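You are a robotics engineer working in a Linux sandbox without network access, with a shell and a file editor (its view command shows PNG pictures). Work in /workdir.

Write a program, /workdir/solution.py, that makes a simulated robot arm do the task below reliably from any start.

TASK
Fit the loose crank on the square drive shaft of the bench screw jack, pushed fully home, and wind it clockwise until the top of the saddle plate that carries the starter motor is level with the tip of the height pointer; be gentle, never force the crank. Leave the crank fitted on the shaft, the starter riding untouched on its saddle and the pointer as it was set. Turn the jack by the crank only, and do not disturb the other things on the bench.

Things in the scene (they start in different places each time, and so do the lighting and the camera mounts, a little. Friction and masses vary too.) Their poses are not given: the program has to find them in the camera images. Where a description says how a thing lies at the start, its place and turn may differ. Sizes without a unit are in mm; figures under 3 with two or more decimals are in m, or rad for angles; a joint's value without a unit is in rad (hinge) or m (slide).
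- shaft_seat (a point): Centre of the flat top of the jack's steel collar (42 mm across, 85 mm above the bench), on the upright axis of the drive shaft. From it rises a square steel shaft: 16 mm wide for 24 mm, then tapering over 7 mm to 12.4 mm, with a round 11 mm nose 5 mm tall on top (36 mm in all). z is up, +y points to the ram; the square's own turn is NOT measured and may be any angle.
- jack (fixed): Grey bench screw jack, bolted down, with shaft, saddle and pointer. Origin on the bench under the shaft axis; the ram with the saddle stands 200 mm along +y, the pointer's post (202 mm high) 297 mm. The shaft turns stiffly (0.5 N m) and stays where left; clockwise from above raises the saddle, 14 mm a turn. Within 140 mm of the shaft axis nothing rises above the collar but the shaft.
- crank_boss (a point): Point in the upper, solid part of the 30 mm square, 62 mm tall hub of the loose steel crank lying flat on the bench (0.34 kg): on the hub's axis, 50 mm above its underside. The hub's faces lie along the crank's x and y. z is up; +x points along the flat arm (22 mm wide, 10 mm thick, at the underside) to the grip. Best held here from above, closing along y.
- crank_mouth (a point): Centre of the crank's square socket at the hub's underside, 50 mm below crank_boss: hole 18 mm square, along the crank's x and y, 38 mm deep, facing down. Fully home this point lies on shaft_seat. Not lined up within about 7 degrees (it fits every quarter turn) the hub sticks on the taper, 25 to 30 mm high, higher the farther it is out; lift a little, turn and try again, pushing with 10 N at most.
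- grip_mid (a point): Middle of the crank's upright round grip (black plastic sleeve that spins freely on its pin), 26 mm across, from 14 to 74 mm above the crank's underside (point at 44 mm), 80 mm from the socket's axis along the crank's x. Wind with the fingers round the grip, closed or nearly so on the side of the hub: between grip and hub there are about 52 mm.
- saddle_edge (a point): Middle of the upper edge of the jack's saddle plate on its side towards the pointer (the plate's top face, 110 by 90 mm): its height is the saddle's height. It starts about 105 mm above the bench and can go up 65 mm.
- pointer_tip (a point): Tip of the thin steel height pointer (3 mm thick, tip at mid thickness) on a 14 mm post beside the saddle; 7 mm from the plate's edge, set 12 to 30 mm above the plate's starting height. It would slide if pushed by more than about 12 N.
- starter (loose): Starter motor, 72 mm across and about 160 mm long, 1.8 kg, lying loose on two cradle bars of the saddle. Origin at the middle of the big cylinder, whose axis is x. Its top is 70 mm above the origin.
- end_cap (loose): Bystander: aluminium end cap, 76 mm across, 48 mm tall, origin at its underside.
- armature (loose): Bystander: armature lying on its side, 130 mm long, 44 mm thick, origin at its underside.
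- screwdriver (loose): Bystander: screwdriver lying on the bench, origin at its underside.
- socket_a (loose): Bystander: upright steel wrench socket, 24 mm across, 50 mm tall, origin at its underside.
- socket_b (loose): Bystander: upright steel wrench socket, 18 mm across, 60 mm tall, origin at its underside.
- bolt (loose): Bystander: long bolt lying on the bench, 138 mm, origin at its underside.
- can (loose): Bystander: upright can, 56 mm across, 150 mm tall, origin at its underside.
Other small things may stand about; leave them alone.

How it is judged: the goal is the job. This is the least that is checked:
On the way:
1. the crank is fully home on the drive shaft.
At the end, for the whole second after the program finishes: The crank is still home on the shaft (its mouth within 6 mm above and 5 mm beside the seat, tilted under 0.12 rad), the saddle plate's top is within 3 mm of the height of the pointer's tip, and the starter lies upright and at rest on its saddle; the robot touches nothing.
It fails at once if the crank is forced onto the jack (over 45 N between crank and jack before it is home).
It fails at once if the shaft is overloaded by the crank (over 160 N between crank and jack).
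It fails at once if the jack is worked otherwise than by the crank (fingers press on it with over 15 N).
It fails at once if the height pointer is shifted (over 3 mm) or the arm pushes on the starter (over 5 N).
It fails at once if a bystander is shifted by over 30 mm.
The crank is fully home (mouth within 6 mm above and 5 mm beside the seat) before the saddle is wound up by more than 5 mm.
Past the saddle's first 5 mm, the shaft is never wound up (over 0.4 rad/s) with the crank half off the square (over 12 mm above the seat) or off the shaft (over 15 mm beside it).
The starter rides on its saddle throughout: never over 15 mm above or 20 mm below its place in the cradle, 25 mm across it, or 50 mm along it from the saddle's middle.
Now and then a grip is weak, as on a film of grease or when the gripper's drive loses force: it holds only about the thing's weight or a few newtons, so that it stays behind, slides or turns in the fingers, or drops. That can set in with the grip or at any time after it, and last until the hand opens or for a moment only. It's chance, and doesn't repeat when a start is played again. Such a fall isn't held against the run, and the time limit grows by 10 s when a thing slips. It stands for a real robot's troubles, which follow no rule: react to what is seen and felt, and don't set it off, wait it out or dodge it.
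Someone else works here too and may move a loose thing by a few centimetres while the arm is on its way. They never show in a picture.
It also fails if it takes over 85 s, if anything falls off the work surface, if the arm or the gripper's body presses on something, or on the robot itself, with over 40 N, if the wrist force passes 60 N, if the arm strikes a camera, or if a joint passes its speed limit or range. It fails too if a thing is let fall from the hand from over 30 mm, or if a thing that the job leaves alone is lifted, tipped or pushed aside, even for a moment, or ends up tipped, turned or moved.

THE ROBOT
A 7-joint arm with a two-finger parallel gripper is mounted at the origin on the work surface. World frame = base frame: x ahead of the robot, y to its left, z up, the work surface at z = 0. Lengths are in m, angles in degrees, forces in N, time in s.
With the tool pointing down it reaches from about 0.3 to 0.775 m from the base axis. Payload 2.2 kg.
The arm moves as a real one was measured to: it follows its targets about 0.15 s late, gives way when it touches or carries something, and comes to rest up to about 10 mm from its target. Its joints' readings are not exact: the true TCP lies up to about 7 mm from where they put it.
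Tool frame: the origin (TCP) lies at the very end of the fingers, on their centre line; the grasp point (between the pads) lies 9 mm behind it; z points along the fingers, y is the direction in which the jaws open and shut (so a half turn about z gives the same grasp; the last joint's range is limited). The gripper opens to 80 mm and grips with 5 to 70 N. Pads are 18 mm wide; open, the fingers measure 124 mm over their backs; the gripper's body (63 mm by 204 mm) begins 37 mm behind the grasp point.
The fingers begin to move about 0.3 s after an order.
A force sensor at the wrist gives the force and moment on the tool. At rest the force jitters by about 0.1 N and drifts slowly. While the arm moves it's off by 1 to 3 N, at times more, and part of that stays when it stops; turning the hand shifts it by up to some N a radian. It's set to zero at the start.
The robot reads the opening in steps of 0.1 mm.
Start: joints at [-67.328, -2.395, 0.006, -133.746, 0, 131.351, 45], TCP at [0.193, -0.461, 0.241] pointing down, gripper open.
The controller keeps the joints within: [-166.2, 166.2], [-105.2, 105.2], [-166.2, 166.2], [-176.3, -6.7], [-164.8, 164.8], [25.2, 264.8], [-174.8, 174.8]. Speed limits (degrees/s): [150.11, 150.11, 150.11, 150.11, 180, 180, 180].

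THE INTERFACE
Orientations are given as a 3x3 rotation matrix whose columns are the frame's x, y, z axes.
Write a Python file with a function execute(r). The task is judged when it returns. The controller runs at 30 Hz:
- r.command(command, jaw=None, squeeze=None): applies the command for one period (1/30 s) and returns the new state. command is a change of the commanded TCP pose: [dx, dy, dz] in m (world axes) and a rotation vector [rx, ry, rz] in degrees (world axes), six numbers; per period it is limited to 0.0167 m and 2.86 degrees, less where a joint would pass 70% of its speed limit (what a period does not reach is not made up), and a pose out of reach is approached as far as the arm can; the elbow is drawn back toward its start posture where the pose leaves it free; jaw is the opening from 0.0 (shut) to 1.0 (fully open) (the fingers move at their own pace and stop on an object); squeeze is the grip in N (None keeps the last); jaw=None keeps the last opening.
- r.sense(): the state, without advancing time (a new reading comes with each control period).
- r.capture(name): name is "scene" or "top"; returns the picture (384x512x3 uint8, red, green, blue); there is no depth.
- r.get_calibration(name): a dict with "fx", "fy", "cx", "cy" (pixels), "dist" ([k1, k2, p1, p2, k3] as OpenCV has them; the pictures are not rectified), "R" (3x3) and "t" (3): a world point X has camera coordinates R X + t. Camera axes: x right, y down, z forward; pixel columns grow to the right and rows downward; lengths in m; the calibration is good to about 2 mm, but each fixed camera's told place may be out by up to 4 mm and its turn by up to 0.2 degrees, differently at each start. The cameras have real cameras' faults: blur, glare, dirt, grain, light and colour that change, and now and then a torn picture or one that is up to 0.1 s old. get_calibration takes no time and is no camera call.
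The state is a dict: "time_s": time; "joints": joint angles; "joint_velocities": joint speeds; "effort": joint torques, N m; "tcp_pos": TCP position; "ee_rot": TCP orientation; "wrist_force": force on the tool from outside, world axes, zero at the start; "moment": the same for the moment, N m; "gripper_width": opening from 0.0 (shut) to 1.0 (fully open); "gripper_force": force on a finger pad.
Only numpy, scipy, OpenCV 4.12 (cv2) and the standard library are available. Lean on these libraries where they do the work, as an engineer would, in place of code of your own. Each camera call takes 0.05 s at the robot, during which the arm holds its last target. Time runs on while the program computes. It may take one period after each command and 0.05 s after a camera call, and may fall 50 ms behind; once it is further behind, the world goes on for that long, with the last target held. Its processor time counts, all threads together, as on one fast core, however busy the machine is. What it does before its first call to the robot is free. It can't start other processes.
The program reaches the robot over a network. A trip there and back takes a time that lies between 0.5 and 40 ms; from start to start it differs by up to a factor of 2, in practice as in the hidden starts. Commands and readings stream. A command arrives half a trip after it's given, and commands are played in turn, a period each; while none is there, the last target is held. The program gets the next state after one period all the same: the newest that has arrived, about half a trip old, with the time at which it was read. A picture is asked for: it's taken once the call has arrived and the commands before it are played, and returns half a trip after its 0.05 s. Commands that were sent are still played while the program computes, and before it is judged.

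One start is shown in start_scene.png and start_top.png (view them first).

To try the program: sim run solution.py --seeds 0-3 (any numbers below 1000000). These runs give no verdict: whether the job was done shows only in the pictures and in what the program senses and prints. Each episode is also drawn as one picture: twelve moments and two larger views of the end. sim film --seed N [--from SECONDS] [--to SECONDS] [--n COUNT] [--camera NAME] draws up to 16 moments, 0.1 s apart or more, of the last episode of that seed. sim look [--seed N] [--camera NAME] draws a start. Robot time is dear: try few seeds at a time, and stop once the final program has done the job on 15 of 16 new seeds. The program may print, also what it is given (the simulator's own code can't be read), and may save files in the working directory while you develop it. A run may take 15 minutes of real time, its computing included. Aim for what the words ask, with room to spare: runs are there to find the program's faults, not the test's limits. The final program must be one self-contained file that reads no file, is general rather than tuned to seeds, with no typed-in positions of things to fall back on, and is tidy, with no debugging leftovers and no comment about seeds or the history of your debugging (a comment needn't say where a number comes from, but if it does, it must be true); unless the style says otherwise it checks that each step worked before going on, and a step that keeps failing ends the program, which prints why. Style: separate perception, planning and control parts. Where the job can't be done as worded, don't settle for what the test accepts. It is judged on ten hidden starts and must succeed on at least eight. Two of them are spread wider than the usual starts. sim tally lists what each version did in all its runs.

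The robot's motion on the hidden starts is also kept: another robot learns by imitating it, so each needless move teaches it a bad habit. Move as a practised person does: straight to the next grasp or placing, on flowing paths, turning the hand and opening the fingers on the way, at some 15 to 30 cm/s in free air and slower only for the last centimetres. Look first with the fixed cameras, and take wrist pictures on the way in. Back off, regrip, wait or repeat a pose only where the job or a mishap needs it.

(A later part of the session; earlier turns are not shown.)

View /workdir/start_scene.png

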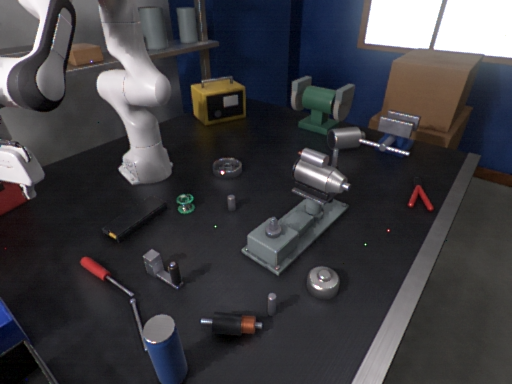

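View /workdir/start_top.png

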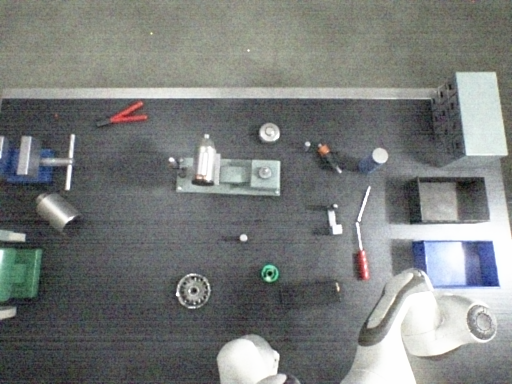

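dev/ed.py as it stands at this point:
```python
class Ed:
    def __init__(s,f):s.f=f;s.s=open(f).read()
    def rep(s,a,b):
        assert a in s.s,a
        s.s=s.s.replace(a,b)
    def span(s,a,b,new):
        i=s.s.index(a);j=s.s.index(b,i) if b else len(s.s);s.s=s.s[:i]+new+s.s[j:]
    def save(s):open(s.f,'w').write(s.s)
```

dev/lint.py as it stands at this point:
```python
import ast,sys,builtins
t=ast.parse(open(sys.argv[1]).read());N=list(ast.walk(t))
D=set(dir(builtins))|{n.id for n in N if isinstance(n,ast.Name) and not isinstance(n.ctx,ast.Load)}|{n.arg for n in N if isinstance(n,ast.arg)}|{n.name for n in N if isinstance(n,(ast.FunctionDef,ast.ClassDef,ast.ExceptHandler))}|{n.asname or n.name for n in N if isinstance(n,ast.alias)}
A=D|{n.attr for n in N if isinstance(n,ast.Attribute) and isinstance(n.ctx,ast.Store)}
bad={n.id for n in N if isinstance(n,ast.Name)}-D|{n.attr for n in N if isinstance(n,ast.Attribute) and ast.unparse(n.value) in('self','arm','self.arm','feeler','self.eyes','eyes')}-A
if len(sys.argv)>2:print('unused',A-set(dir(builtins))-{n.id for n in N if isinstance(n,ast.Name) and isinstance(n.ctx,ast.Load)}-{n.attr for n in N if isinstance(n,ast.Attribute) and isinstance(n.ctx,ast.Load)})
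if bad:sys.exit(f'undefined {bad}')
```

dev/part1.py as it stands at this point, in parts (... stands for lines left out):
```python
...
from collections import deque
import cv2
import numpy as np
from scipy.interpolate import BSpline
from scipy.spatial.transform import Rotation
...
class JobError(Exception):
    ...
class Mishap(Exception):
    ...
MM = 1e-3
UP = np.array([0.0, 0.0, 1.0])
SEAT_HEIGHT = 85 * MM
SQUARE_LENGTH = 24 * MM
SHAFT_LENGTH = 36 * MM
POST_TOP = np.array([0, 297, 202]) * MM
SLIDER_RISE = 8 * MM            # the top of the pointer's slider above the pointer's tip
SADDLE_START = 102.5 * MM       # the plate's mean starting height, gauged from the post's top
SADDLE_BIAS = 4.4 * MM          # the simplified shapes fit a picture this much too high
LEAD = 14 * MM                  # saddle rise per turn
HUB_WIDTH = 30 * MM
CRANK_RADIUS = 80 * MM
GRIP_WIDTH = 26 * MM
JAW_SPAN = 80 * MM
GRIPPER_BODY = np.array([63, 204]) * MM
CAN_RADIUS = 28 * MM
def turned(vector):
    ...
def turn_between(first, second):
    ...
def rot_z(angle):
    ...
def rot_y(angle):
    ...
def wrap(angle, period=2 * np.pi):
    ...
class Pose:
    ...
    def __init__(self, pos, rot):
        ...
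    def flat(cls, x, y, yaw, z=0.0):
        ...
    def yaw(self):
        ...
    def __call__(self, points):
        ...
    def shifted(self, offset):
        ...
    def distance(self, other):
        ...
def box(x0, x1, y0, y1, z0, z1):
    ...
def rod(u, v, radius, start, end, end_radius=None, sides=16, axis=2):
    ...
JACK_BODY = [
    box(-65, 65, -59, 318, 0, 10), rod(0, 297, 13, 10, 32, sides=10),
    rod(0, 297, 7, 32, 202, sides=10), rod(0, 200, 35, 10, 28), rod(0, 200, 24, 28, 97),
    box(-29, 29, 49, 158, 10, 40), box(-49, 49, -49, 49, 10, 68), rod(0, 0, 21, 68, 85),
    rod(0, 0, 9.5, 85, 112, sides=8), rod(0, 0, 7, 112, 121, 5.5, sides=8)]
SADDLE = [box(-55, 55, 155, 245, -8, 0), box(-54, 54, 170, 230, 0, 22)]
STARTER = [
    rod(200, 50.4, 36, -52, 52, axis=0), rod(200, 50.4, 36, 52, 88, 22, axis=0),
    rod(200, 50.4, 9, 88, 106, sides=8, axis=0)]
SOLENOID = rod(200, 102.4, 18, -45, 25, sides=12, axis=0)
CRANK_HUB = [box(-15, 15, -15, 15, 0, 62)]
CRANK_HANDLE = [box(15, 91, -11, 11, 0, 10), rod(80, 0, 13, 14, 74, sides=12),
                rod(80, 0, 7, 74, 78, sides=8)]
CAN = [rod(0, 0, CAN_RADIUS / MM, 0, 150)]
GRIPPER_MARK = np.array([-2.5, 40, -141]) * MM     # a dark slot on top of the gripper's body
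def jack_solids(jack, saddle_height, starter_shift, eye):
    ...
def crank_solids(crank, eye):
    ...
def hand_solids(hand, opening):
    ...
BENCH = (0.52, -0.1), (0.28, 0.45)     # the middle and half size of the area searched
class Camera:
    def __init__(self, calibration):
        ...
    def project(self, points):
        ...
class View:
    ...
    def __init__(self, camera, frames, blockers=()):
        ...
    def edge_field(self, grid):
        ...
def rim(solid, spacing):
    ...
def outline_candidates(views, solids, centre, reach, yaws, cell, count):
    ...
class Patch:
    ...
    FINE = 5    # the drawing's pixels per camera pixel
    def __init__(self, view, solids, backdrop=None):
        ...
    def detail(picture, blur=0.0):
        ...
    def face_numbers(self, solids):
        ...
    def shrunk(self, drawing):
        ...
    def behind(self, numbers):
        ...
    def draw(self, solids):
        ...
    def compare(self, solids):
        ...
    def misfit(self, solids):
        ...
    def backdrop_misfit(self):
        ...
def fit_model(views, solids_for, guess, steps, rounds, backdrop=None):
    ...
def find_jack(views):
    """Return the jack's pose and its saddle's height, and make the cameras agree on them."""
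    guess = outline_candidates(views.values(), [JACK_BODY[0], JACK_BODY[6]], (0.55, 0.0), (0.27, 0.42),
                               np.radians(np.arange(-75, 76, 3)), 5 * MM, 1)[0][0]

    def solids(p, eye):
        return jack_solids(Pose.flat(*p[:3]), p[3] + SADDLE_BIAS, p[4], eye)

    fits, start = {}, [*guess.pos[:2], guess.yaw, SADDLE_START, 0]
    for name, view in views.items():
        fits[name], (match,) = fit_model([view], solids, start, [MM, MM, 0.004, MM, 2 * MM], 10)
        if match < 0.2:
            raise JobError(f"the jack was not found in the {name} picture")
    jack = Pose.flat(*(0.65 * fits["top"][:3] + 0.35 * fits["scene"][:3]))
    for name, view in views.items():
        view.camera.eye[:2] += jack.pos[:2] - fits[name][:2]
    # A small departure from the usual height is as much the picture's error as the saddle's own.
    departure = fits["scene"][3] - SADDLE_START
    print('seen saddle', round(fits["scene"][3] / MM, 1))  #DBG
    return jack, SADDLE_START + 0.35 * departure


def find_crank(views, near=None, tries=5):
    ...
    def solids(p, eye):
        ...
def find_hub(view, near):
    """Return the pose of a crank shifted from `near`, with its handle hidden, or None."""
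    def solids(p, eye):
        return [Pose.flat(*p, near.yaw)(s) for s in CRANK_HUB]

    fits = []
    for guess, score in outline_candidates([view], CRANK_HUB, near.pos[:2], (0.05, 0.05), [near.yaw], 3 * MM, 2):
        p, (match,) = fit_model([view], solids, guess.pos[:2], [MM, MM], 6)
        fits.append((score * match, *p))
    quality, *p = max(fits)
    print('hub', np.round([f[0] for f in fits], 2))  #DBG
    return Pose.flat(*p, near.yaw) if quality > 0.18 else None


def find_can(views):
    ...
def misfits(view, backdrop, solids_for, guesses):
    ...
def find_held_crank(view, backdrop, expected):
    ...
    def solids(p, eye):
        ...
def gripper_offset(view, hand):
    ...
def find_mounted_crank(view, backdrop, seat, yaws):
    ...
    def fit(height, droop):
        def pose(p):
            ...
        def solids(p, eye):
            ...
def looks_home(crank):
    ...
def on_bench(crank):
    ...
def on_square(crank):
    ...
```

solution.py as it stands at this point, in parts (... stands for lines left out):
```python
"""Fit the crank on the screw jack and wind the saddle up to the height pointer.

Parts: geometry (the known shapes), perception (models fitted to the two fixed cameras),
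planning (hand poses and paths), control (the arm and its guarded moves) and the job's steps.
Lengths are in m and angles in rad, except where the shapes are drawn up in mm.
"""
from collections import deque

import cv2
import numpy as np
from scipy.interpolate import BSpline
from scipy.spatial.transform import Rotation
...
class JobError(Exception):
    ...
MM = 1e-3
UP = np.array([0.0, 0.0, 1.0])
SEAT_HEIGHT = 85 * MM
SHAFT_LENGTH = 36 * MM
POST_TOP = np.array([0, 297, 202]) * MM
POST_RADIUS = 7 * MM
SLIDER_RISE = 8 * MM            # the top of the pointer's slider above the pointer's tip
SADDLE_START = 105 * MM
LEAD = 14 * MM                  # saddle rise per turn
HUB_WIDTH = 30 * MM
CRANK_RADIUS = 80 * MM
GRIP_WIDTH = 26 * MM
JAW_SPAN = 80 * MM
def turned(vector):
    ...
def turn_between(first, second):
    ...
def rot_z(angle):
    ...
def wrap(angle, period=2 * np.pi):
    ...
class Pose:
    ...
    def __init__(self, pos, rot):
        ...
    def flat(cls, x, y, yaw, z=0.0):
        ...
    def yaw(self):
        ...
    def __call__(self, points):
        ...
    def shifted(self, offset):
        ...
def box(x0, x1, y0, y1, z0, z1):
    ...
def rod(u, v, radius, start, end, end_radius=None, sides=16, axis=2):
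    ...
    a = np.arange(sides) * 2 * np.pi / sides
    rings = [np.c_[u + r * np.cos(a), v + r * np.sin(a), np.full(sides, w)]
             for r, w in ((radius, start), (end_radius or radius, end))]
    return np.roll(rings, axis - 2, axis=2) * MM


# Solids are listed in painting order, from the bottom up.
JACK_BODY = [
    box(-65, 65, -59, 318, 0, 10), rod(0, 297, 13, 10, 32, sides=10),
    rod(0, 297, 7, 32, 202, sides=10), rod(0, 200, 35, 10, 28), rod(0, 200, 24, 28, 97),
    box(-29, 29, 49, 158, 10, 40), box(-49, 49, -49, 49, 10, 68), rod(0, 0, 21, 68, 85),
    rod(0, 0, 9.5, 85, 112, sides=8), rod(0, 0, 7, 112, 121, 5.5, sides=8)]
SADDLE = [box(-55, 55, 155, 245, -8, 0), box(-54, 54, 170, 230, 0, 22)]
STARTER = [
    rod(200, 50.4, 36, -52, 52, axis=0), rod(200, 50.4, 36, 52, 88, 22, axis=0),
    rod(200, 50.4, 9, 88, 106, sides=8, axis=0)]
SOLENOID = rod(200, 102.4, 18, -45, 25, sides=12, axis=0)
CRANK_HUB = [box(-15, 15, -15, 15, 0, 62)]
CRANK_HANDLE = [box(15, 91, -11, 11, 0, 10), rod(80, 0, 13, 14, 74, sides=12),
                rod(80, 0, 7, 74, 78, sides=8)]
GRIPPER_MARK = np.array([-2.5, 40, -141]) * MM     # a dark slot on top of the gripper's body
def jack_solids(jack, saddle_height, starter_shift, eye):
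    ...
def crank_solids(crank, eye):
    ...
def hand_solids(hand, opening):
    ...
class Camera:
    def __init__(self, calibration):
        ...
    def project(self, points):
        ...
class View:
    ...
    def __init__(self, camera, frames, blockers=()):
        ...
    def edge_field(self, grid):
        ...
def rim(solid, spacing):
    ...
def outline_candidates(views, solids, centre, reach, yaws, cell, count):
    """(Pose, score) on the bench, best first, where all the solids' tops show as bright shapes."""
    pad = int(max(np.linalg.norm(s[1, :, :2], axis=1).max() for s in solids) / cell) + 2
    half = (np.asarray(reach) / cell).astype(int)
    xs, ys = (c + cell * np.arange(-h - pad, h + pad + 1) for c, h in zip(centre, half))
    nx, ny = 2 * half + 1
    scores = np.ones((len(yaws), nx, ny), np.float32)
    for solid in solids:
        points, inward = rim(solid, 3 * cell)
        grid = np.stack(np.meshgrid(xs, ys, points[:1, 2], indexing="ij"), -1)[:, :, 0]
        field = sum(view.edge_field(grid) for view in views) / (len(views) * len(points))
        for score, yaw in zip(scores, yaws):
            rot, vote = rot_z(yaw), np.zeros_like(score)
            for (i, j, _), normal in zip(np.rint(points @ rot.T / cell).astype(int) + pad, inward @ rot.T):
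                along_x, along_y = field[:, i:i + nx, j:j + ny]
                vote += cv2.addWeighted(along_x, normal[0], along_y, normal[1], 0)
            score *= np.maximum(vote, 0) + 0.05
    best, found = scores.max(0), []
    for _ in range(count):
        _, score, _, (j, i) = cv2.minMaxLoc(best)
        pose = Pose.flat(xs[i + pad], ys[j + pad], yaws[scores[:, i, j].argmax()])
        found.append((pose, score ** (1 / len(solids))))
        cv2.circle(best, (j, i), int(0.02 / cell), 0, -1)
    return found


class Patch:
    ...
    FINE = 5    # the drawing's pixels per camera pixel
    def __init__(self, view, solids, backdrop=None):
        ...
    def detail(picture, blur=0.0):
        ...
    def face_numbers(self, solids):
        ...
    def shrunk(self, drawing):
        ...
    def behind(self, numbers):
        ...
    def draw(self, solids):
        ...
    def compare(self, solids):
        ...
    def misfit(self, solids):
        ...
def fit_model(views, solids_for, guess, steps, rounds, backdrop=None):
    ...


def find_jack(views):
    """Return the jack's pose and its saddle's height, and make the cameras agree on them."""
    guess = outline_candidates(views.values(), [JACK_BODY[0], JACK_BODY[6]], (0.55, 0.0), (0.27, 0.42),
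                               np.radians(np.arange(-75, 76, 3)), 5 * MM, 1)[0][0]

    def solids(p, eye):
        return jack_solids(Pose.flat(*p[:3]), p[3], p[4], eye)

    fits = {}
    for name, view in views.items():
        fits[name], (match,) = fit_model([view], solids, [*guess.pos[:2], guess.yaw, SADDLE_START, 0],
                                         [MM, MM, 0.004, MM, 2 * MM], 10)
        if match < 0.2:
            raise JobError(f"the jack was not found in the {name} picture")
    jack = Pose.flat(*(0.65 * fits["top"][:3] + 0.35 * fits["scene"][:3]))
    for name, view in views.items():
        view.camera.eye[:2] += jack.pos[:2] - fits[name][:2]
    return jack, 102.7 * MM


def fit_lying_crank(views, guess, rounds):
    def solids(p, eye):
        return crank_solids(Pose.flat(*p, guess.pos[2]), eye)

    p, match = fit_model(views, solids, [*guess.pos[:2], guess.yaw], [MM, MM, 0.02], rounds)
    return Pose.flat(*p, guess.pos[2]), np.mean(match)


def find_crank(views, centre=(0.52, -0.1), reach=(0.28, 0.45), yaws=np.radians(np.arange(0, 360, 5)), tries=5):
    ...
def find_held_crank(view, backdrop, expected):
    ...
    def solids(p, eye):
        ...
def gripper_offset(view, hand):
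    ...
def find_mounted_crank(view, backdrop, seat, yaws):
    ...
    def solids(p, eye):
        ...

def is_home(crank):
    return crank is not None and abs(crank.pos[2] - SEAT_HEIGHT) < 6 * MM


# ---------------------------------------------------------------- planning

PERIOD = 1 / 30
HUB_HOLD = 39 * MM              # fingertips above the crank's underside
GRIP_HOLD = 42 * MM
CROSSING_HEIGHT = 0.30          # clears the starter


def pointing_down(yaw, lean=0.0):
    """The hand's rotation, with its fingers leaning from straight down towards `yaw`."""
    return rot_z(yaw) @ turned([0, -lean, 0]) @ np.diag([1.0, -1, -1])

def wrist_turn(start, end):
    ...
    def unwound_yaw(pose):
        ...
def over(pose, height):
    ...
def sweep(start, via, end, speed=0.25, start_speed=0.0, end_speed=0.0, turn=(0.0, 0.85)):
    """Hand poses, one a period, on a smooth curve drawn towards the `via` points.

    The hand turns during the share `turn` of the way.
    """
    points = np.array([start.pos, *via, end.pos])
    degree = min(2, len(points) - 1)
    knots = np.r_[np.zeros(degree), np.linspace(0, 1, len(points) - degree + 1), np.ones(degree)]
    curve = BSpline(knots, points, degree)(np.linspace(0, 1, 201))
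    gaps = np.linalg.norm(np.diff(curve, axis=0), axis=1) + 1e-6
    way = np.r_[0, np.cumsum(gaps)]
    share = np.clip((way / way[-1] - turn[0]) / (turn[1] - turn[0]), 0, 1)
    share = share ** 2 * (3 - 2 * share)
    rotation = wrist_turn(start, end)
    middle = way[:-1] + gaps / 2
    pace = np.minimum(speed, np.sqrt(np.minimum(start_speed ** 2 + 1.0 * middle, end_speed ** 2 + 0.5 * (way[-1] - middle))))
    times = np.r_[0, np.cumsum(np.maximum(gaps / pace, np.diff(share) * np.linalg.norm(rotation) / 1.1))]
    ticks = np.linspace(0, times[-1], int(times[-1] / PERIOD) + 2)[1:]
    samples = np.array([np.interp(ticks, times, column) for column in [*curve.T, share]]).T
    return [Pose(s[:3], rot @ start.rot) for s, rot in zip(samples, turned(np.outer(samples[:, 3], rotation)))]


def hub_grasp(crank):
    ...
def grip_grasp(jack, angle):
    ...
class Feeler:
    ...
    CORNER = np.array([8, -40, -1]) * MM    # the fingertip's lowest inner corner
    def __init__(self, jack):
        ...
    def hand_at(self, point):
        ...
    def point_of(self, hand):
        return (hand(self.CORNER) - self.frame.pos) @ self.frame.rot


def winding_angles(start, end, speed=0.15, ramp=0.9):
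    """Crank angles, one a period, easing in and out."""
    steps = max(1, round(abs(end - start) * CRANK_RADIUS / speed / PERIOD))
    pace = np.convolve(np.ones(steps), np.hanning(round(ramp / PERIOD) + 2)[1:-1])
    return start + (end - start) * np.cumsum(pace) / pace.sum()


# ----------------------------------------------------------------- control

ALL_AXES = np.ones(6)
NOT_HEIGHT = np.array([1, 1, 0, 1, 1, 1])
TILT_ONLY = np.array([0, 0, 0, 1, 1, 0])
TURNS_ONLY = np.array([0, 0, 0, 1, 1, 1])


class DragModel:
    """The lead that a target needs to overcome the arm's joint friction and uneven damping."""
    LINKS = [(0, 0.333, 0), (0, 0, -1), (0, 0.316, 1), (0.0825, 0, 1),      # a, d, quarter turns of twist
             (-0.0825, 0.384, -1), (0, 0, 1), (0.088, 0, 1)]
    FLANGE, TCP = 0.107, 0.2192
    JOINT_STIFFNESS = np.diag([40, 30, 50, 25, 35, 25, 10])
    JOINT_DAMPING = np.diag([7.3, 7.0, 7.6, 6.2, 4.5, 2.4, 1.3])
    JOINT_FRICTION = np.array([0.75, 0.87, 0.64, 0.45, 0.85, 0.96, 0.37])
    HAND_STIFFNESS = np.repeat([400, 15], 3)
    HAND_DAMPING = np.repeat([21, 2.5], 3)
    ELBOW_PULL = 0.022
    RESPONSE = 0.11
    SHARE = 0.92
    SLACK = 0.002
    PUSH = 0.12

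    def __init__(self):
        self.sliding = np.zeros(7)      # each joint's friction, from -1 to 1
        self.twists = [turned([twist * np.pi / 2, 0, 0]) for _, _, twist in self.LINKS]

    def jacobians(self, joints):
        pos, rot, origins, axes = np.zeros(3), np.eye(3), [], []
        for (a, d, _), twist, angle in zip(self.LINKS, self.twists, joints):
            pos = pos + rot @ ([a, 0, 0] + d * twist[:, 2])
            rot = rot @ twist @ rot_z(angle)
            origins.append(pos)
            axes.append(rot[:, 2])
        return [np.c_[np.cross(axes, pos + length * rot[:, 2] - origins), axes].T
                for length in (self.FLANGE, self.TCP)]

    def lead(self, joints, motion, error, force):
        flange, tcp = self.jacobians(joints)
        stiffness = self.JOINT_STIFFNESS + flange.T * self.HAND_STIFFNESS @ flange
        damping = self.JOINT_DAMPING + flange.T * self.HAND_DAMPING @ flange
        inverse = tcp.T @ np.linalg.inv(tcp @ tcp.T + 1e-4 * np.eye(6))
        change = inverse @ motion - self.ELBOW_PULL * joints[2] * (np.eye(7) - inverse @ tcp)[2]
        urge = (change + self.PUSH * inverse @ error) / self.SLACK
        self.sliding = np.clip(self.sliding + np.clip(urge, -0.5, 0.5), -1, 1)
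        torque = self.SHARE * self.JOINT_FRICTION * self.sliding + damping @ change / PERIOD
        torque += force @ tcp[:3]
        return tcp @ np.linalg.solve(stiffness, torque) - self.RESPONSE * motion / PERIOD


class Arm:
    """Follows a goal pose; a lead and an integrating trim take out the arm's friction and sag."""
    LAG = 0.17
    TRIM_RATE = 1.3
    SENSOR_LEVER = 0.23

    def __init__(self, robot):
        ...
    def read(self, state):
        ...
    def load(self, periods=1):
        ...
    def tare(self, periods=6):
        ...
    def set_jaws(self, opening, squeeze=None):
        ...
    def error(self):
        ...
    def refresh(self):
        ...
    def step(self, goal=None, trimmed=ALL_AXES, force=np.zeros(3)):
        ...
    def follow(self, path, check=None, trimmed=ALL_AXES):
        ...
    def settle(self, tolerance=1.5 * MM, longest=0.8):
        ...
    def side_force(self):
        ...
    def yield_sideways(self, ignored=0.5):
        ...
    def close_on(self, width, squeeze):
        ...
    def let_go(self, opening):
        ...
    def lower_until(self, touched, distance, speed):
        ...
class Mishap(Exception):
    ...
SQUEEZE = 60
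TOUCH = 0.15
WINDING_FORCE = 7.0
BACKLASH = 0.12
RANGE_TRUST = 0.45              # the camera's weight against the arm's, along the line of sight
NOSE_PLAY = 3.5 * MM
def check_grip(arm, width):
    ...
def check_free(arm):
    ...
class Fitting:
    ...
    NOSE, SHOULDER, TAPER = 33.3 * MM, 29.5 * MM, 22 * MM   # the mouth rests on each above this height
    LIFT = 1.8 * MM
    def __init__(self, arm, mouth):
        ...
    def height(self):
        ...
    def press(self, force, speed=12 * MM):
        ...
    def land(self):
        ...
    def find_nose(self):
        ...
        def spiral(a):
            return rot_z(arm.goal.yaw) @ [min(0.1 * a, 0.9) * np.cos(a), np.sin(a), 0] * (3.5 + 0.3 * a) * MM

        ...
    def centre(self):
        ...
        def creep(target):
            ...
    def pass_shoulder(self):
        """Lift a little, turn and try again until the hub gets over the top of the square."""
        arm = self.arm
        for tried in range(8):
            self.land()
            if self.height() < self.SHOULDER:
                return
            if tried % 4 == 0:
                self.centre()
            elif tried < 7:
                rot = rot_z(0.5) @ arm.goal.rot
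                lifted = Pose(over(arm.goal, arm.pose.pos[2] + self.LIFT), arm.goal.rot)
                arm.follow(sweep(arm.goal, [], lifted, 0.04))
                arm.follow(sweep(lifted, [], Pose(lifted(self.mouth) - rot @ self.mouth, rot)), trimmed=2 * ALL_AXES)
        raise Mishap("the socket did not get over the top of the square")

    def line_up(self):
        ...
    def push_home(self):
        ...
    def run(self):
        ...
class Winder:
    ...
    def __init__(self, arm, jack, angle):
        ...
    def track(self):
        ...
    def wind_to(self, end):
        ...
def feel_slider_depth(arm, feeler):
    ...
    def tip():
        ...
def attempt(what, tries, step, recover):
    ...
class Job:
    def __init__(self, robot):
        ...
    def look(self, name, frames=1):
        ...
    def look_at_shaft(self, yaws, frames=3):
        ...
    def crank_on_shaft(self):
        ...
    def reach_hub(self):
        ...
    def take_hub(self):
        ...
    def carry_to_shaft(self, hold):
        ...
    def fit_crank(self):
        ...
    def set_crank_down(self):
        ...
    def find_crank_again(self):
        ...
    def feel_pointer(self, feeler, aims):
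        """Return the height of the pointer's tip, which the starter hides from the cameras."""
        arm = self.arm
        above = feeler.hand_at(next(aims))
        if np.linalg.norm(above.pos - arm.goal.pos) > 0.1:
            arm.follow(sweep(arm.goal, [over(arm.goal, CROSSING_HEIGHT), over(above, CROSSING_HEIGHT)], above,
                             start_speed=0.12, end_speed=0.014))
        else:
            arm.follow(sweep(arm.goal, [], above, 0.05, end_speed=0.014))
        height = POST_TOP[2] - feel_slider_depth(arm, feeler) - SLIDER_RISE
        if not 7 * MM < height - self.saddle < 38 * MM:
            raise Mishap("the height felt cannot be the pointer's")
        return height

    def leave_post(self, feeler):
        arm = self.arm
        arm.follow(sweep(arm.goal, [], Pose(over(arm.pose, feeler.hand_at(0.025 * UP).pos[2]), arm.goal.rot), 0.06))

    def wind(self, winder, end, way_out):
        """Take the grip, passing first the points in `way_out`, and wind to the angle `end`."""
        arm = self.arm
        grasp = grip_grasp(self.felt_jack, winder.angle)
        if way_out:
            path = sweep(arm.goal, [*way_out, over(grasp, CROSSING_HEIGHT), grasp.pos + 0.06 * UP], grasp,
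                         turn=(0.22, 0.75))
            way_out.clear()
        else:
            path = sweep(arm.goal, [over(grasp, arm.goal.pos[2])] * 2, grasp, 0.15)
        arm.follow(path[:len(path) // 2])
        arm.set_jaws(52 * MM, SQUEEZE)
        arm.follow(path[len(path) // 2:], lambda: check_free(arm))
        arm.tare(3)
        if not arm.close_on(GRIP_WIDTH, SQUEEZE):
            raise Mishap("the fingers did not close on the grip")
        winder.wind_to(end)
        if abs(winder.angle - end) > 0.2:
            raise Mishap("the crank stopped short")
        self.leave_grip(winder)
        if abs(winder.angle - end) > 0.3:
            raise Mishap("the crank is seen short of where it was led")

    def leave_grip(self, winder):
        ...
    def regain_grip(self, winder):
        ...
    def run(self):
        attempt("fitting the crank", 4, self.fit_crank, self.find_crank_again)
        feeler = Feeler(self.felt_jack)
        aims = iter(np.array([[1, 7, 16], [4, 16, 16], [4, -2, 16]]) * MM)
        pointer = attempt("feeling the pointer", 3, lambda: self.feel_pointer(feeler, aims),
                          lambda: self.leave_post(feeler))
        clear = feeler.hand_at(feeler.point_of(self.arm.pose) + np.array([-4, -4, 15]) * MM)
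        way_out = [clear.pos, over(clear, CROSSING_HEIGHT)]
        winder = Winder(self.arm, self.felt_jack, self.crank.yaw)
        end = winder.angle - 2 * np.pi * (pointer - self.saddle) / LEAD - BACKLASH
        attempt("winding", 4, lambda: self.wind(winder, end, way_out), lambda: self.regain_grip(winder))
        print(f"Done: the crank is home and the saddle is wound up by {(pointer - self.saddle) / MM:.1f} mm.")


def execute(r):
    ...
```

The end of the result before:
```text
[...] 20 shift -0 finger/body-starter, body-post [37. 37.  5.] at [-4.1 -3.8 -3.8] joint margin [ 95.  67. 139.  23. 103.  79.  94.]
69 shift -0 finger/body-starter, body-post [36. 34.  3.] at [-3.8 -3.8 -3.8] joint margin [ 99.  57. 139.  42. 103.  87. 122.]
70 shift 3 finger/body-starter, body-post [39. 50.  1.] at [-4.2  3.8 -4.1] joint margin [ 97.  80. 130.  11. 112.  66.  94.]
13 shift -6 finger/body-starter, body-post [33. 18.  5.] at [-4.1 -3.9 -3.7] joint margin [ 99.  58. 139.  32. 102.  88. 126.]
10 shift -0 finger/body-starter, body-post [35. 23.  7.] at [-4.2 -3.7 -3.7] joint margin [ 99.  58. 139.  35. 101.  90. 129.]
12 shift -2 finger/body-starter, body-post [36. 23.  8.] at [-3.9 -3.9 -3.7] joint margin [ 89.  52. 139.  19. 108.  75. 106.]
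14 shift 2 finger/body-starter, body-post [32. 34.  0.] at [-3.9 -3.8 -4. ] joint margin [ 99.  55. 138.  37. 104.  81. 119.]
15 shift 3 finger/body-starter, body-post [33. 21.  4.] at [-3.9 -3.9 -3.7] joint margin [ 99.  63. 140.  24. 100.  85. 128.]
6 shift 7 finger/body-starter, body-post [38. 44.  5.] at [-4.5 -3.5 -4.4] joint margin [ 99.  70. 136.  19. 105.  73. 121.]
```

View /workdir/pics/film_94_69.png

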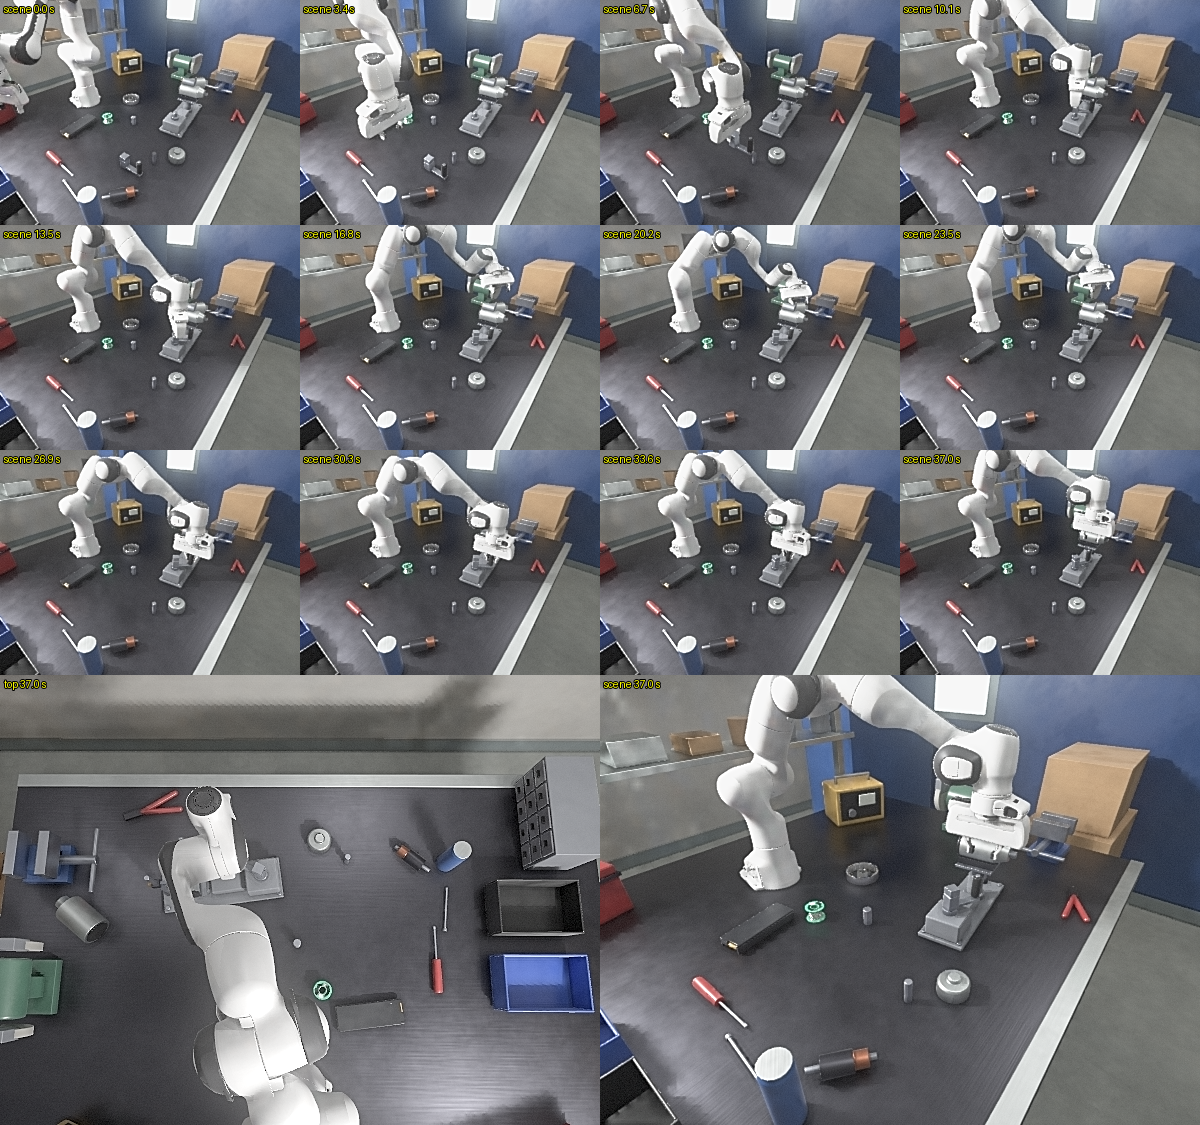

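```bash
cd /workdir/dev && cat > e.py <<'E'
from ed import Ed
e=Ed('part1.py')
e.rep('''Parts: geometry''','''The crank is found in the pictures, taken by its hub and worked onto the shaft by feel. The
pictures do not show the pointer's height, so a fingertip gauges it lightly on the pointer's
post. The turns needed follow from the screw's lead, and are wound with the crank's grip.

Parts: geometry''')
e.rep('''            for (i, j, _), normal in zip(np.rint(points @ rot.T / cell).astype(int) + pad, inward @ rot.T):
''','''            cells = np.rint(points @ rot.T / cell).astype(int) + pad
            for (i, j, _), normal in zip(cells, inward @ rot.T):
''')
e.rep('''    fits = []
    for guess, score in outline_candidates([view], CRANK_HUB, near.pos[:2], (0.05, 0.05), [near.yaw], 3 * MM, 2):''','''    region, fits = (near.pos[:2], (0.05, 0.05), [near.yaw]), []
    for guess, score in outline_candidates([view], CRANK_HUB, *region, 3 * MM, 2):''')
e.span("    guess = outline_candidates(views.values(), [JACK","    def solids(p, eye):\n        return jack_solids",'''    region = (0.55, 0.0), (0.27, 0.42), np.radians(np.arange(-75, 76, 3))
    (guess, _), = outline_candidates(views.values(), [JACK_BASE, GEARBOX], *region, 5 * MM, 1)

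''')
e.span("JACK_BODY = [","SADDLE = ",'''JACK_BASE = box(-65, 65, -59, 318, 0, 10)
GEARBOX = box(-49, 49, -49, 49, 10, 68)
JACK_BODY = [
    JACK_BASE,
    rod(0, 297, 13, 10, 32, sides=10), rod(0, 297, 7, 32, 202, sides=10),       # post
    rod(0, 200, 35, 10, 28), rod(0, 200, 24, 28, 97),                           # ram
    box(-29, 29, 49, 158, 10, 40), GEARBOX, rod(0, 0, 21, 68, 85),              # housing and collar
    rod(0, 0, 9.5, 85, 112, sides=8), rod(0, 0, 7, 112, 121, 5.5, sides=8)]     # shaft
''')
e.rep("    # A small departure from the usual height is as much the picture's error as the saddle's own.\n","    # The picture's error is larger than the spread of starting heights, so it counts only in part.\n")
e.save()
e=Ed('part2.py')
e.rep('''    pace = np.minimum(speed, np.sqrt(np.minimum(start_speed ** 2 + 1.0 * middle, end_speed ** 2 + 0.5 * (way[-1] - middle))))
    times = np.r_[0, np.cumsum(np.maximum(gaps / pace, np.diff(share) * np.linalg.norm(rotation) / 1.1))]
''','''    speeding_up = np.sqrt(start_speed ** 2 + 2 * ACCELERATION * middle)
    slowing_down = np.sqrt(end_speed ** 2 + 2 * BRAKING * (way[-1] - middle))
    moving = gaps / np.minimum(speed, np.minimum(speeding_up, slowing_down))
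    turning = np.diff(share) * np.linalg.norm(rotation) / TURN_SPEED
    times = np.r_[0, np.cumsum(np.maximum(moving, turning))]
''')
e.rep("PERIOD = 1 / 30\n","PERIOD = 1 / 30\nACCELERATION, BRAKING = 0.5, 0.25\nTURN_SPEED = 1.1\n")
e.rep('''            return rot_z(arm.goal.yaw) @ [min(0.1 * a, 0.9) * np.cos(a), np.sin(a), 0] * (3.5 + 0.3 * a) * MM
''','''            radius = (3.5 + 0.3 * a) * MM
            return radius * rot_z(arm.goal.yaw) @ [min(0.1 * a, 0.9) * np.cos(a), np.sin(a), 0]
''')
e.rep('''                arm.follow(sweep(arm.goal, [], lifted, 0.04))
                arm.follow(sweep(lifted, [], Pose(lifted(self.mouth) - rot @ self.mouth, rot)), trimmed=2 * ALL_AXES)
''','''                onward = Pose(lifted(self.mouth) - rot @ self.mouth, rot)
                arm.follow(sweep(arm.goal, [], lifted, 0.04))
                arm.follow(sweep(lifted, [], onward), trimmed=2 * ALL_AXES)
''')
e.span("        if np.linalg.norm(above.pos - arm.goal.pos) > 0.1:","        height = POST_TOP",'''        if above.distance(arm.goal) > 0.1:
            via = [over(arm.goal, CROSSING_HEIGHT), over(above, CROSSING_HEIGHT)]
            arm.follow(sweep(arm.goal, via, above, start_speed=0.12, end_speed=FEELING_SPEED))
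        else:
            arm.follow(sweep(arm.goal, [], above, 0.05, end_speed=FEELING_SPEED))
        if above.distance(arm.pose) > 25 * MM:
            raise JobError("the pointer's post is out of reach")
''')
e.rep('''        arm.follow(sweep(arm.goal, [], Pose(over(arm.pose, feeler.hand_at(0.025 * UP).pos[2]), arm.goal.rot), 0.06))
''','''        clear = Pose(over(arm.pose, feeler.hand_at(0.025 * UP).pos[2]), arm.goal.rot)
        arm.follow(sweep(arm.goal, [], clear, 0.06))
''')
e.rep('''            path = sweep(arm.goal, [*way_out, over(grasp, CROSSING_HEIGHT), grasp.pos + 0.06 * UP], grasp,
                         turn=(0.22, 0.75))
            way_out.clear()
''','''            via = [*feeler.way_out(arm.pose), over(grasp, CROSSING_HEIGHT), grasp.pos + 0.06 * UP]
            path = sweep(arm.goal, via, grasp, turn=(0.22, 0.75))
''')
e.rep("        if way_out:\n","        if arm.pose.distance(feeler.frame) < 0.12:\n")
e.rep('''def wind(self, winder, end, way_out):
        """Take the grip, passing first the points in `way_out`, and wind to the angle `end`."""''','''def wind(self, winder, end, feeler):
        """Take the grip, coming from the post or from above, and wind to the angle `end`."""''')
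e.span("        clear = feeler.hand_at(feeler.point_of","        winder = Winder","")
e.rep("self.wind(winder, end, way_out)","self.wind(winder, end, feeler)")
e.rep('''self.frame.pos) @ self.frame.rot
''','''self.frame.pos) @ self.frame.rot

    def way_out(self, hand):
        clear = self.hand_at(self.point_of(hand) + np.array([-4, -4, 15]) * MM)
        return [clear.pos, over(clear, CROSSING_HEIGHT)]
''')
e.rep('"fitting the crank", 4','"fitting the crank", 5')
e.rep("(pointer - self.saddle) / LEAD","rise / LEAD");e.rep("{(pointer - self.saddle) / MM:.1f}","{rise / MM:.1f}")
e.rep("        winder = Winder(","        rise = pointer - self.saddle\n        winder = Winder(")
e.rep("    RESPONSE = 0.11\n    SHARE = 0.92\n    SLACK = 0.002\n    PUSH = 0.12\n",'''    RESPONSE = 0.11             # s; the lag that is left, alike in all directions
    SHARE = 0.92                # how much of the friction is cancelled
    SLACK = 0.002               # the joint travel over which its friction builds up
    PUSH = 0.12                 # how much a standing error counts as travel
''')
e.rep("    LAG = 0.17\n    TRIM_RATE = 1.3\n    SENSOR_LEVER = 0.23\n",'''    LAG = 0.17                  # s
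    TRIM_RATE = 1.3             # per s
    SENSOR_LEVER = 0.23         # from the wrist's sensor to where the fingers are loaded
''')
e.save()
E
python3 e.py; cat part1.py part2.py | grep -v '#DBG' > ../solution.py; python3 lint.py ../solution.py x; awk 'length>108{print FILENAME":"FNR": "length}' ../solution.py; wc -l ../solution.py; sed -n '/^# -* planning/,/^class DragModel/p;/^# -* job/,$p' ../solution.py
```

```text
unused {'__call__', 'execute', '_', '__init__'}
../solution.py:530: 111
../solution.py:822: 111
../solution.py:938: 112
../solution.py:977: 110
../solution.py:1022: 111
../solution.py:1062: 109
../solution.py:1071: 113
1195 ../solution.py
# ---------------------------------------------------------------- planning

PERIOD = 1 / 30
ACCELERATION, BRAKING = 0.5, 0.25
TURN_SPEED = 1.1
HUB_HOLD = 42 * MM              # fingertips above the crank's underside
GRIP_HOLD = 42 * MM
LOOKING_HEIGHT = 0.225          # lets the scene camera see the shaft under the hand
CROSSING_HEIGHT = 0.30          # clears the starter


def pointing_down(yaw, lean=0.0):
    """The hand's rotation, with its fingers leaning from straight down towards `yaw`."""
    return rot_z(yaw) @ rot_y(-lean) @ np.diag([1.0, -1, -1])


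def easiest_yaw(pose):
    """The hand's yaw that puts the last joint in the middle of its range."""
    return np.arctan2(pose.pos[1], pose.pos[0]) + np.pi / 4


def wrist_turn(start, end):
    """The rotation from one hand pose to another, the way round that the last joint allows."""
    def unwound_yaw(pose):
        return easiest_yaw(pose) + wrap(pose.yaw - easiest_yaw(pose))

    rotation, change = turn_between(start.rot, end.rot), unwound_yaw(end) - unwound_yaw(start)
    if abs(change) > np.pi / 2 and change * rotation[2] < 0:
        rotation *= 1 - 2 * np.pi / np.linalg.norm(rotation)
    return rotation


def over(pose, height):
    return np.array([*pose.pos[:2], height])


def sweep(start, via, end, speed=0.25, start_speed=0.0, end_speed=0.0, turn=(0.0, 0.85)):
    """Hand poses, one a period, on a smooth curve drawn towards the `via` points.

    The hand turns during the share `turn` of the way.
    """
    points = np.array([start.pos, *via, end.pos])
    degree = min(2, len(points) - 1)
    knots = np.r_[np.zeros(degree), np.linspace(0, 1, len(points) - degree + 1), np.ones(degree)]
    curve = BSpline(knots, points, degree)(np.linspace(0, 1, 201))
    gaps = np.linalg.norm(np.diff(curve, axis=0), axis=1) + 1e-6
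    way = np.r_[0, np.cumsum(gaps)]
    share = np.clip((way / way[-1] - turn[0]) / (turn[1] - turn[0]), 0, 1)
    share = share ** 2 * (3 - 2 * share)
    rotation = wrist_turn(start, end)
    middle = way[:-1] + gaps / 2
    speeding_up = np.sqrt(start_speed ** 2 + 2 * ACCELERATION * middle)
    slowing_down = np.sqrt(end_speed ** 2 + 2 * BRAKING * (way[-1] - middle))
    moving = gaps / np.minimum(speed, np.minimum(speeding_up, slowing_down))
    turning = np.diff(share) * np.linalg.norm(rotation) / TURN_SPEED
    times = np.r_[0, np.cumsum(np.maximum(moving, turning))]
    ticks = np.linspace(0, times[-1], int(times[-1] / PERIOD) + 2)[1:]
    samples = np.array([np.interp(ticks, times, column) for column in [*curve.T, share]]).T
    return [Pose(s[:3], rot @ start.rot) for s, rot in zip(samples, turned(np.outer(samples[:, 3], rotation)))]


def hub_grasp(crank, can):
    """The hand's pose on the hub: jaws across the crank, or along it if the can is in the way."""
    room = np.abs((can.pos - crank.pos) @ crank.rot)[:2] - GRIPPER_BODY / 2
    turn = -np.pi / 2 * (np.linalg.norm(np.maximum(room, 0)) < CAN_RADIUS + 18 * MM)
    if abs(wrap(crank.yaw + turn - easiest_yaw(crank))) > 2.6:
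        turn += np.pi
    return Pose(crank(HUB_HOLD * UP), crank.rot @ pointing_down(turn))


def way_to_hub(start, grasp, eye):
    """The path to a point near the grasp where the hand does not yet hide the hub from `eye`."""
    aside = np.cross(eye - grasp.pos, UP)
    aside /= np.linalg.norm(aside)
    near = grasp.shifted(0.1 * UP + aside * np.clip((start.pos - grasp.pos) @ aside, -0.04, 0.04))
    run_in = min(0.5, 5 * np.linalg.norm((near.pos - start.pos)[:2]))
    return sweep(start, [near.pos + run_in * (near.pos - grasp.pos)], near, end_speed=0.08)


def way_back(start, end):
    """The path that lowers the crank to the bench, with room for a handle that hangs down."""
    if start.distance(end) < 0.1:
        return sweep(start, [], end, 0.06)
    above = end.shifted(0.08 * UP)
    away = np.linalg.norm((start.pos - end.pos)[:2])
    level = np.interp(away, [0.05, 0.15], [start.pos[2], LOOKING_HEIGHT])
    via = [over(start, level), over(above, level)]
    return (sweep(start, via, above, end_speed=0.05, turn=(0.25, 0.85))
            + sweep(above, [], end, 0.05, start_speed=0.05))


def swing_down(start, touch, place):
    """With the handle's end on the bench at hand pose `touch`, the arc that brings the hub down."""
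    back = (touch.pos[2] - HUB_HOLD) * place.rot[:, 0]
    end = Pose(over(touch, HUB_HOLD + 3 * MM) - back, start.rot)
    return sweep(start, [touch.pos - 0.2 * back, touch.pos - 0.8 * back], end, 0.07)


def grip_grasp(jack, angle):
    """The hand's pose on the fitted crank's grip, its narrow side towards the starter."""
    pos = jack.pos + CRANK_RADIUS * rot_z(angle)[:, 0] + (SEAT_HEIGHT + GRIP_HOLD) * UP
    return Pose(pos, pointing_down(jack.yaw + np.pi / 2))


class Feeler:
    """How one fingertip of the leaning, wide open hand reaches down beside the pointer's post.

    Its frame lies on the post's top, with x the way the fingers point. The hand comes from
    the side away from the starter, and about square to the arm, which keeps the wrist easy.
    """
    CORNER = np.array([8, -40, -1]) * MM    # the fingertip's lowest inner corner

    def __init__(self, jack):
        post = jack(POST_TOP)
        distance, bearing = np.hypot(*post[:2]), np.arctan2(post[1], post[0])
        heading = min(bearing - np.radians(np.interp(distance, [0.5, 0.65, 0.8], [100, 75, 58])),
                      jack.yaw - np.radians(27))
        self.frame = Pose(post, rot_z(heading))
        self.rot = pointing_down(heading, np.radians(55)) @ rot_z(np.pi)

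    def hand_at(self, point):
        return Pose(self.frame(point) - self.rot @ self.CORNER, self.rot)

    def point_of(self, hand):
        return (hand(self.CORNER) - self.frame.pos) @ self.frame.rot

    def way_out(self, hand):
        clear = self.hand_at(self.point_of(hand) + np.array([-4, -4, 15]) * MM)
        return [clear.pos, over(clear, CROSSING_HEIGHT)]


def winding_angles(start, end, speed=0.15, ramp=0.9):
    """Crank angles, one a period, easing in and out."""
    steps = max(1, round(abs(end - start) * CRANK_RADIUS / speed / PERIOD))
    pace = np.convolve(np.ones(steps), np.hanning(round(ramp / PERIOD) + 2)[1:-1])
    return start + (end - start) * np.cumsum(pace) / pace.sum()


# ----------------------------------------------------------------- control

ALL_AXES = np.ones(6)
NOT_HEIGHT = np.array([1, 1, 0, 1, 1, 1])
TILT_ONLY = np.array([0, 0, 0, 1, 1, 0])
TURNS_ONLY = np.array([0, 0, 0, 1, 1, 1])
SQUEEZE = 60                    # N
FIRM = 0.88 * SQUEEZE           # the least that a sound grip reads
TOUCH = 0.15                    # N on a pad
FEELING_SPEED = 14 * MM         # per s
WINDING_FORCE = 7.0             # N at the grip
BACKLASH = 0.12                 # the crank's free turn on the square
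NOSE_PLAY = 3.5 * MM            # between the shaft's nose and each wall of the socket
RANGE_TRUST = 0.45              # the camera's weight against the arm's, along the line of sight


class DragModel:
# --------------------------------------------------------------------- job

def attempt(what, tries, step, recover):
    """Run a step, recovering from its mishaps; give the job up if it keeps failing."""
    for tried in range(1, tries + 1):
        try:
            return step()
        except Mishap as mishap:
            print(f"While {what}: {mishap}")
            if tried == tries:
                raise JobError(f"{what} failed {tries} times, last because {mishap}") from mishap
            recover()


class Job:
    def __init__(self, robot):
        self.robot, self.arm = robot, Arm(robot)
        self.cameras = {name: Camera(robot.get_calibration(name)) for name in ("scene", "top")}
        views = {name: self.look(name, frames) for name, frames in (("scene", 5), ("top", 3))}
        self.jack, self.saddle = find_jack(views)
        self.backdrop = views["scene"].grey
        self.crank = find_crank(list(views.values())) or find_crank([views["top"]])
        if self.crank is None:
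            raise JobError("the crank was not found on the bench")
        self.can = find_can(views.values())
        self.in_hand = pointing_down(0)     # the crank's rotation in the hand's frame
        self.felt_jack = self.jack          # the jack's place in the arm's own readings
        self.place = self.crank             # where the crank last lay on the bench

    def look(self, name, frames=1):
        pictures = [self.robot.capture(name) for _ in range(frames)]
        self.arm.refresh()
        return View(self.cameras[name], pictures, hand_solids(self.arm.pose, self.arm.opening))

    def look_at_shaft(self, yaws, frames=3):
        """The crank's pose if it is on the shaft, else None."""
        return find_mounted_crank(self.look("scene", frames), self.backdrop, self.jack(SEAT_HEIGHT * UP), yaws)

    def look_near(self, crank):
        """The crank's pose if it still lies within some centimetres of `crank`, else None."""
        seen = find_crank([self.look("scene")], crank, 1)
        if seen is None:
            view = self.look("scene", 4)
            seen = find_crank([view], crank, 3) or find_hub(view, crank)
        return seen

    def take_hub(self):
        """Grasp the hub, looking once more on the way in case the crank has been moved."""
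        arm, crank = self.arm, self.crank
        arm.set_jaws(58 * MM)
        arm.follow(way_to_hub(arm.goal, hub_grasp(crank, self.can), self.cameras["scene"].eye))
        seen = self.look_near(crank) if on_bench(crank) else None
        if seen and (seen.distance(crank) > 5 * MM or abs(wrap(seen.yaw - crank.yaw)) > 0.1):
            self.crank = seen
        if on_bench(self.crank):
            self.place = self.crank
        grasp = hub_grasp(self.crank, self.can)
        self.in_hand = grasp.rot.T @ self.crank.rot
        via = [grasp.pos + 0.07 * UP, grasp.pos + 0.04 * UP]
        arm.follow(sweep(arm.goal, via, grasp, 0.16, start_speed=0.08, turn=(0, 0.5)), arm.check_free)
        if not arm.close_on(HUB_WIDTH):
            raise Mishap("the fingers did not close on the hub")

    def carry_to_shaft(self, hold):
        """Bring the socket just over the shaft, side on to the camera; return its place in the hand."""
        arm = self.arm
        sight = self.cameras["scene"].eye - self.jack.pos
        side_on = pointing_down(np.arctan2(sight[1], sight[0]) + np.pi / 2)
        crosswise = abs(self.in_hand[0, 0]) < 0.5
        hover = Pose(over(self.jack, SEAT_HEIGHT + SHAFT_LENGTH + 10 * MM + hold),
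                     rot_z(-np.pi / 2 * crosswise) @ side_on)
        level = hover.pos[2] + 0.02
        path = sweep(arm.goal, [over(arm.goal, level), over(hover, level)], hover, turn=(0.2, 0.85))
        arm.follow(path + [hover] * 5, lambda: arm.check_grip(HUB_WIDTH))
        view = self.look("scene", 4)
        arm.check_grip(HUB_WIDTH)
        offset = find_held_crank(view, self.backdrop, Pose(arm.pose(hold * UP), arm.pose.rot @ self.in_hand))
        if offset is None:
            raise Mishap("the crank has turned in the fingers")
        mouth = hold * UP
        if not crosswise:
            mouth[0] = offset @ side_on[:, 0] - gripper_offset(view, arm.pose)
        if abs(mouth[0]) > 14 * MM:
            raise Mishap("the hub is held by its edge")
        start = hover.shifted(-side_on @ (offset @ side_on * [1, RANGE_TRUST, 0]) - 6 * MM * UP)
        arm.follow(sweep(arm.goal, [], start, 0.025, end_speed=FEELING_SPEED), lambda: arm.check_grip(HUB_WIDTH))
        arm.tare(8)
        return mouth

    def note_shaft(self, mouth):
        """With the socket on the square, the hand's pose tells where crank and jack are."""
        self.crank = Pose(self.arm.pose(mouth), self.arm.pose.rot @ self.in_hand)
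        self.felt_jack = Pose(over(self.crank, 0), self.jack.rot)

    def fit_crank(self):
        arm = self.arm
        self.take_hub()
        hold = arm.pose.pos[2] - self.crank.pos[2]
        mouth = hold * UP if on_square(self.crank) else self.carry_to_shaft(hold)
        fitting = Fitting(arm, mouth, held_true=on_bench(self.crank))
        fitting.get_onto_square()
        self.note_shaft(mouth)
        fitting.push_home(self.crank.rot[:, 1])
        self.note_shaft(mouth)
        arm.let_go(JAW_SPAN)
        arm.follow(sweep(arm.goal, [], arm.goal.shifted(0.085 * UP), end_speed=0.12))
        if not any(looks_home(self.look_at_shaft([self.crank.yaw], frames)) for frames in (1, 4)):
            raise Mishap("the crank is not seen home on the shaft")

    def set_crank_down(self):
        """Take a badly held crank back to its place on the bench."""
        arm = self.arm

        def stopped_by(force):
            return arm.opening < HUB_WIDTH / 2 or arm.load(2)[2] > force

        arm.follow_until(way_back(arm.goal, hub_grasp(self.place, self.can)),
                         lambda: stopped_by(3.5 if arm.pose.pos[2] < HUB_HOLD + 0.085 else 20))
        if arm.opening > HUB_WIDTH / 2 and arm.pose.pos[2] > HUB_HOLD + 10 * MM:
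            if arm.pinch > FIRM:
                arm.set_jaws(0.0, 15)       # lets the bench turn the crank level in the fingers
            arm.follow_until(swing_down(arm.goal, arm.pose, self.place), lambda: stopped_by(16))

    def recover_crank(self):
        """Get the crank out of the hand without dropping it, and see where it is."""
        arm = self.arm
        if arm.jaw == 0 and not on_square(self.crank):
            self.set_crank_down()
        arm.let_go(58 * MM)
        arm.follow(sweep(arm.goal, [], Pose(over(arm.goal, LOOKING_HEIGHT), arm.goal.rot)))
        seen = None if on_square(self.crank) else self.look_near(self.place)
        yaw = Pose(arm.pose.pos, arm.pose.rot @ self.in_hand).yaw
        self.crank = seen or self.look_at_shaft([yaw]) or find_crank([self.look("scene", 4)])
        if self.crank is None:
            raise JobError("the crank is neither on the shaft nor lying flat on the bench")

    def feel_pointer(self, feeler, aims):
        """Return the height of the pointer's tip, which the starter hides from the cameras."""
        arm = self.arm
        above = feeler.hand_at(next(aims))
        if above.distance(arm.goal) > 0.1:
            via = [over(arm.goal, CROSSING_HEIGHT), over(above, CROSSING_HEIGHT)]
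            arm.follow(sweep(arm.goal, via, above, start_speed=0.12, end_speed=FEELING_SPEED))
        else:
            arm.follow(sweep(arm.goal, [], above, 0.05, end_speed=FEELING_SPEED))
        if above.distance(arm.pose) > 25 * MM:
            raise JobError("the pointer's post is out of reach")
        height = POST_TOP[2] - feel_slider_depth(arm, feeler) - SLIDER_RISE
        if not 7 * MM < height - self.saddle < 38 * MM:
            raise Mishap("the height felt cannot be the pointer's")
        return height

    def leave_post(self, feeler):
        arm = self.arm
        clear = Pose(over(arm.pose, feeler.hand_at(0.025 * UP).pos[2]), arm.goal.rot)
        arm.follow(sweep(arm.goal, [], clear, 0.06))

    def wind(self, winder, end, feeler):
        """Take the grip, coming from the post or from above, and wind to the angle `end`."""
        arm = self.arm
        grasp = grip_grasp(self.felt_jack, winder.angle)
        if arm.pose.distance(feeler.frame) < 0.12:
            via = [*feeler.way_out(arm.pose), over(grasp, CROSSING_HEIGHT), grasp.pos + 0.06 * UP]
            path = sweep(arm.goal, via, grasp, turn=(0.22, 0.75))
        else:
            path = sweep(arm.goal, [over(grasp, arm.goal.pos[2])] * 2, grasp, 0.15)
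        arm.follow(path[:len(path) // 2])
        arm.set_jaws(52 * MM)
        arm.follow(path[len(path) // 2:], arm.check_free)
        if not arm.close_on(GRIP_WIDTH):
            raise Mishap("the fingers did not close on the grip")
        winder.wind_to(end)
        if abs(winder.angle - end) > 0.2:
            raise Mishap("the crank stopped short")
        self.leave_grip(winder)
        if abs(winder.angle - end) > 0.3:
            raise Mishap("the crank is seen short of where it was led")

    def leave_grip(self, winder, doubt=0):
        """Let go, rise clear and see where the crank stands, within `doubt` degrees of the count."""
        arm = self.arm
        clear = Pose(over(arm.pose, LOOKING_HEIGHT), arm.goal.rot)
        arm.let_go(48 * MM)
        arm.follow(sweep(arm.goal, [], clear))
        yaws = winder.angle + np.radians(np.arange(-doubt, doubt + 1, 5))
        for frames in (3, 5):
            seen = self.look_at_shaft(yaws, frames)
            if looks_home(seen):
                winder.angle += wrap(seen.yaw - winder.angle)
                return
        raise JobError("the crank is no longer seen home on the shaft")

    def run(self):
        attempt("fitting the crank", 5, self.fit_crank, self.recover_crank)
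        feeler = Feeler(self.felt_jack)
        aims = iter(np.array([[1, 7, 16], [4, 16, 16], [4, -2, 16]]) * MM)
        pointer = attempt("feeling the pointer", 3, lambda: self.feel_pointer(feeler, aims),
                          lambda: self.leave_post(feeler))
        rise = pointer - self.saddle
        winder = Winder(self.arm, self.felt_jack, self.crank.yaw)
        end = winder.angle - 2 * np.pi * rise / LEAD - BACKLASH
        attempt("winding", 4, lambda: self.wind(winder, end, feeler), lambda: self.leave_grip(winder, 30))
        print(f"Done: the crank is home and the saddle is wound up by {rise / MM:.1f} mm.")


def execute(r):
    try:
        Job(r).run()
    except JobError as error:
        print(f"Stopped: {error}.")
```

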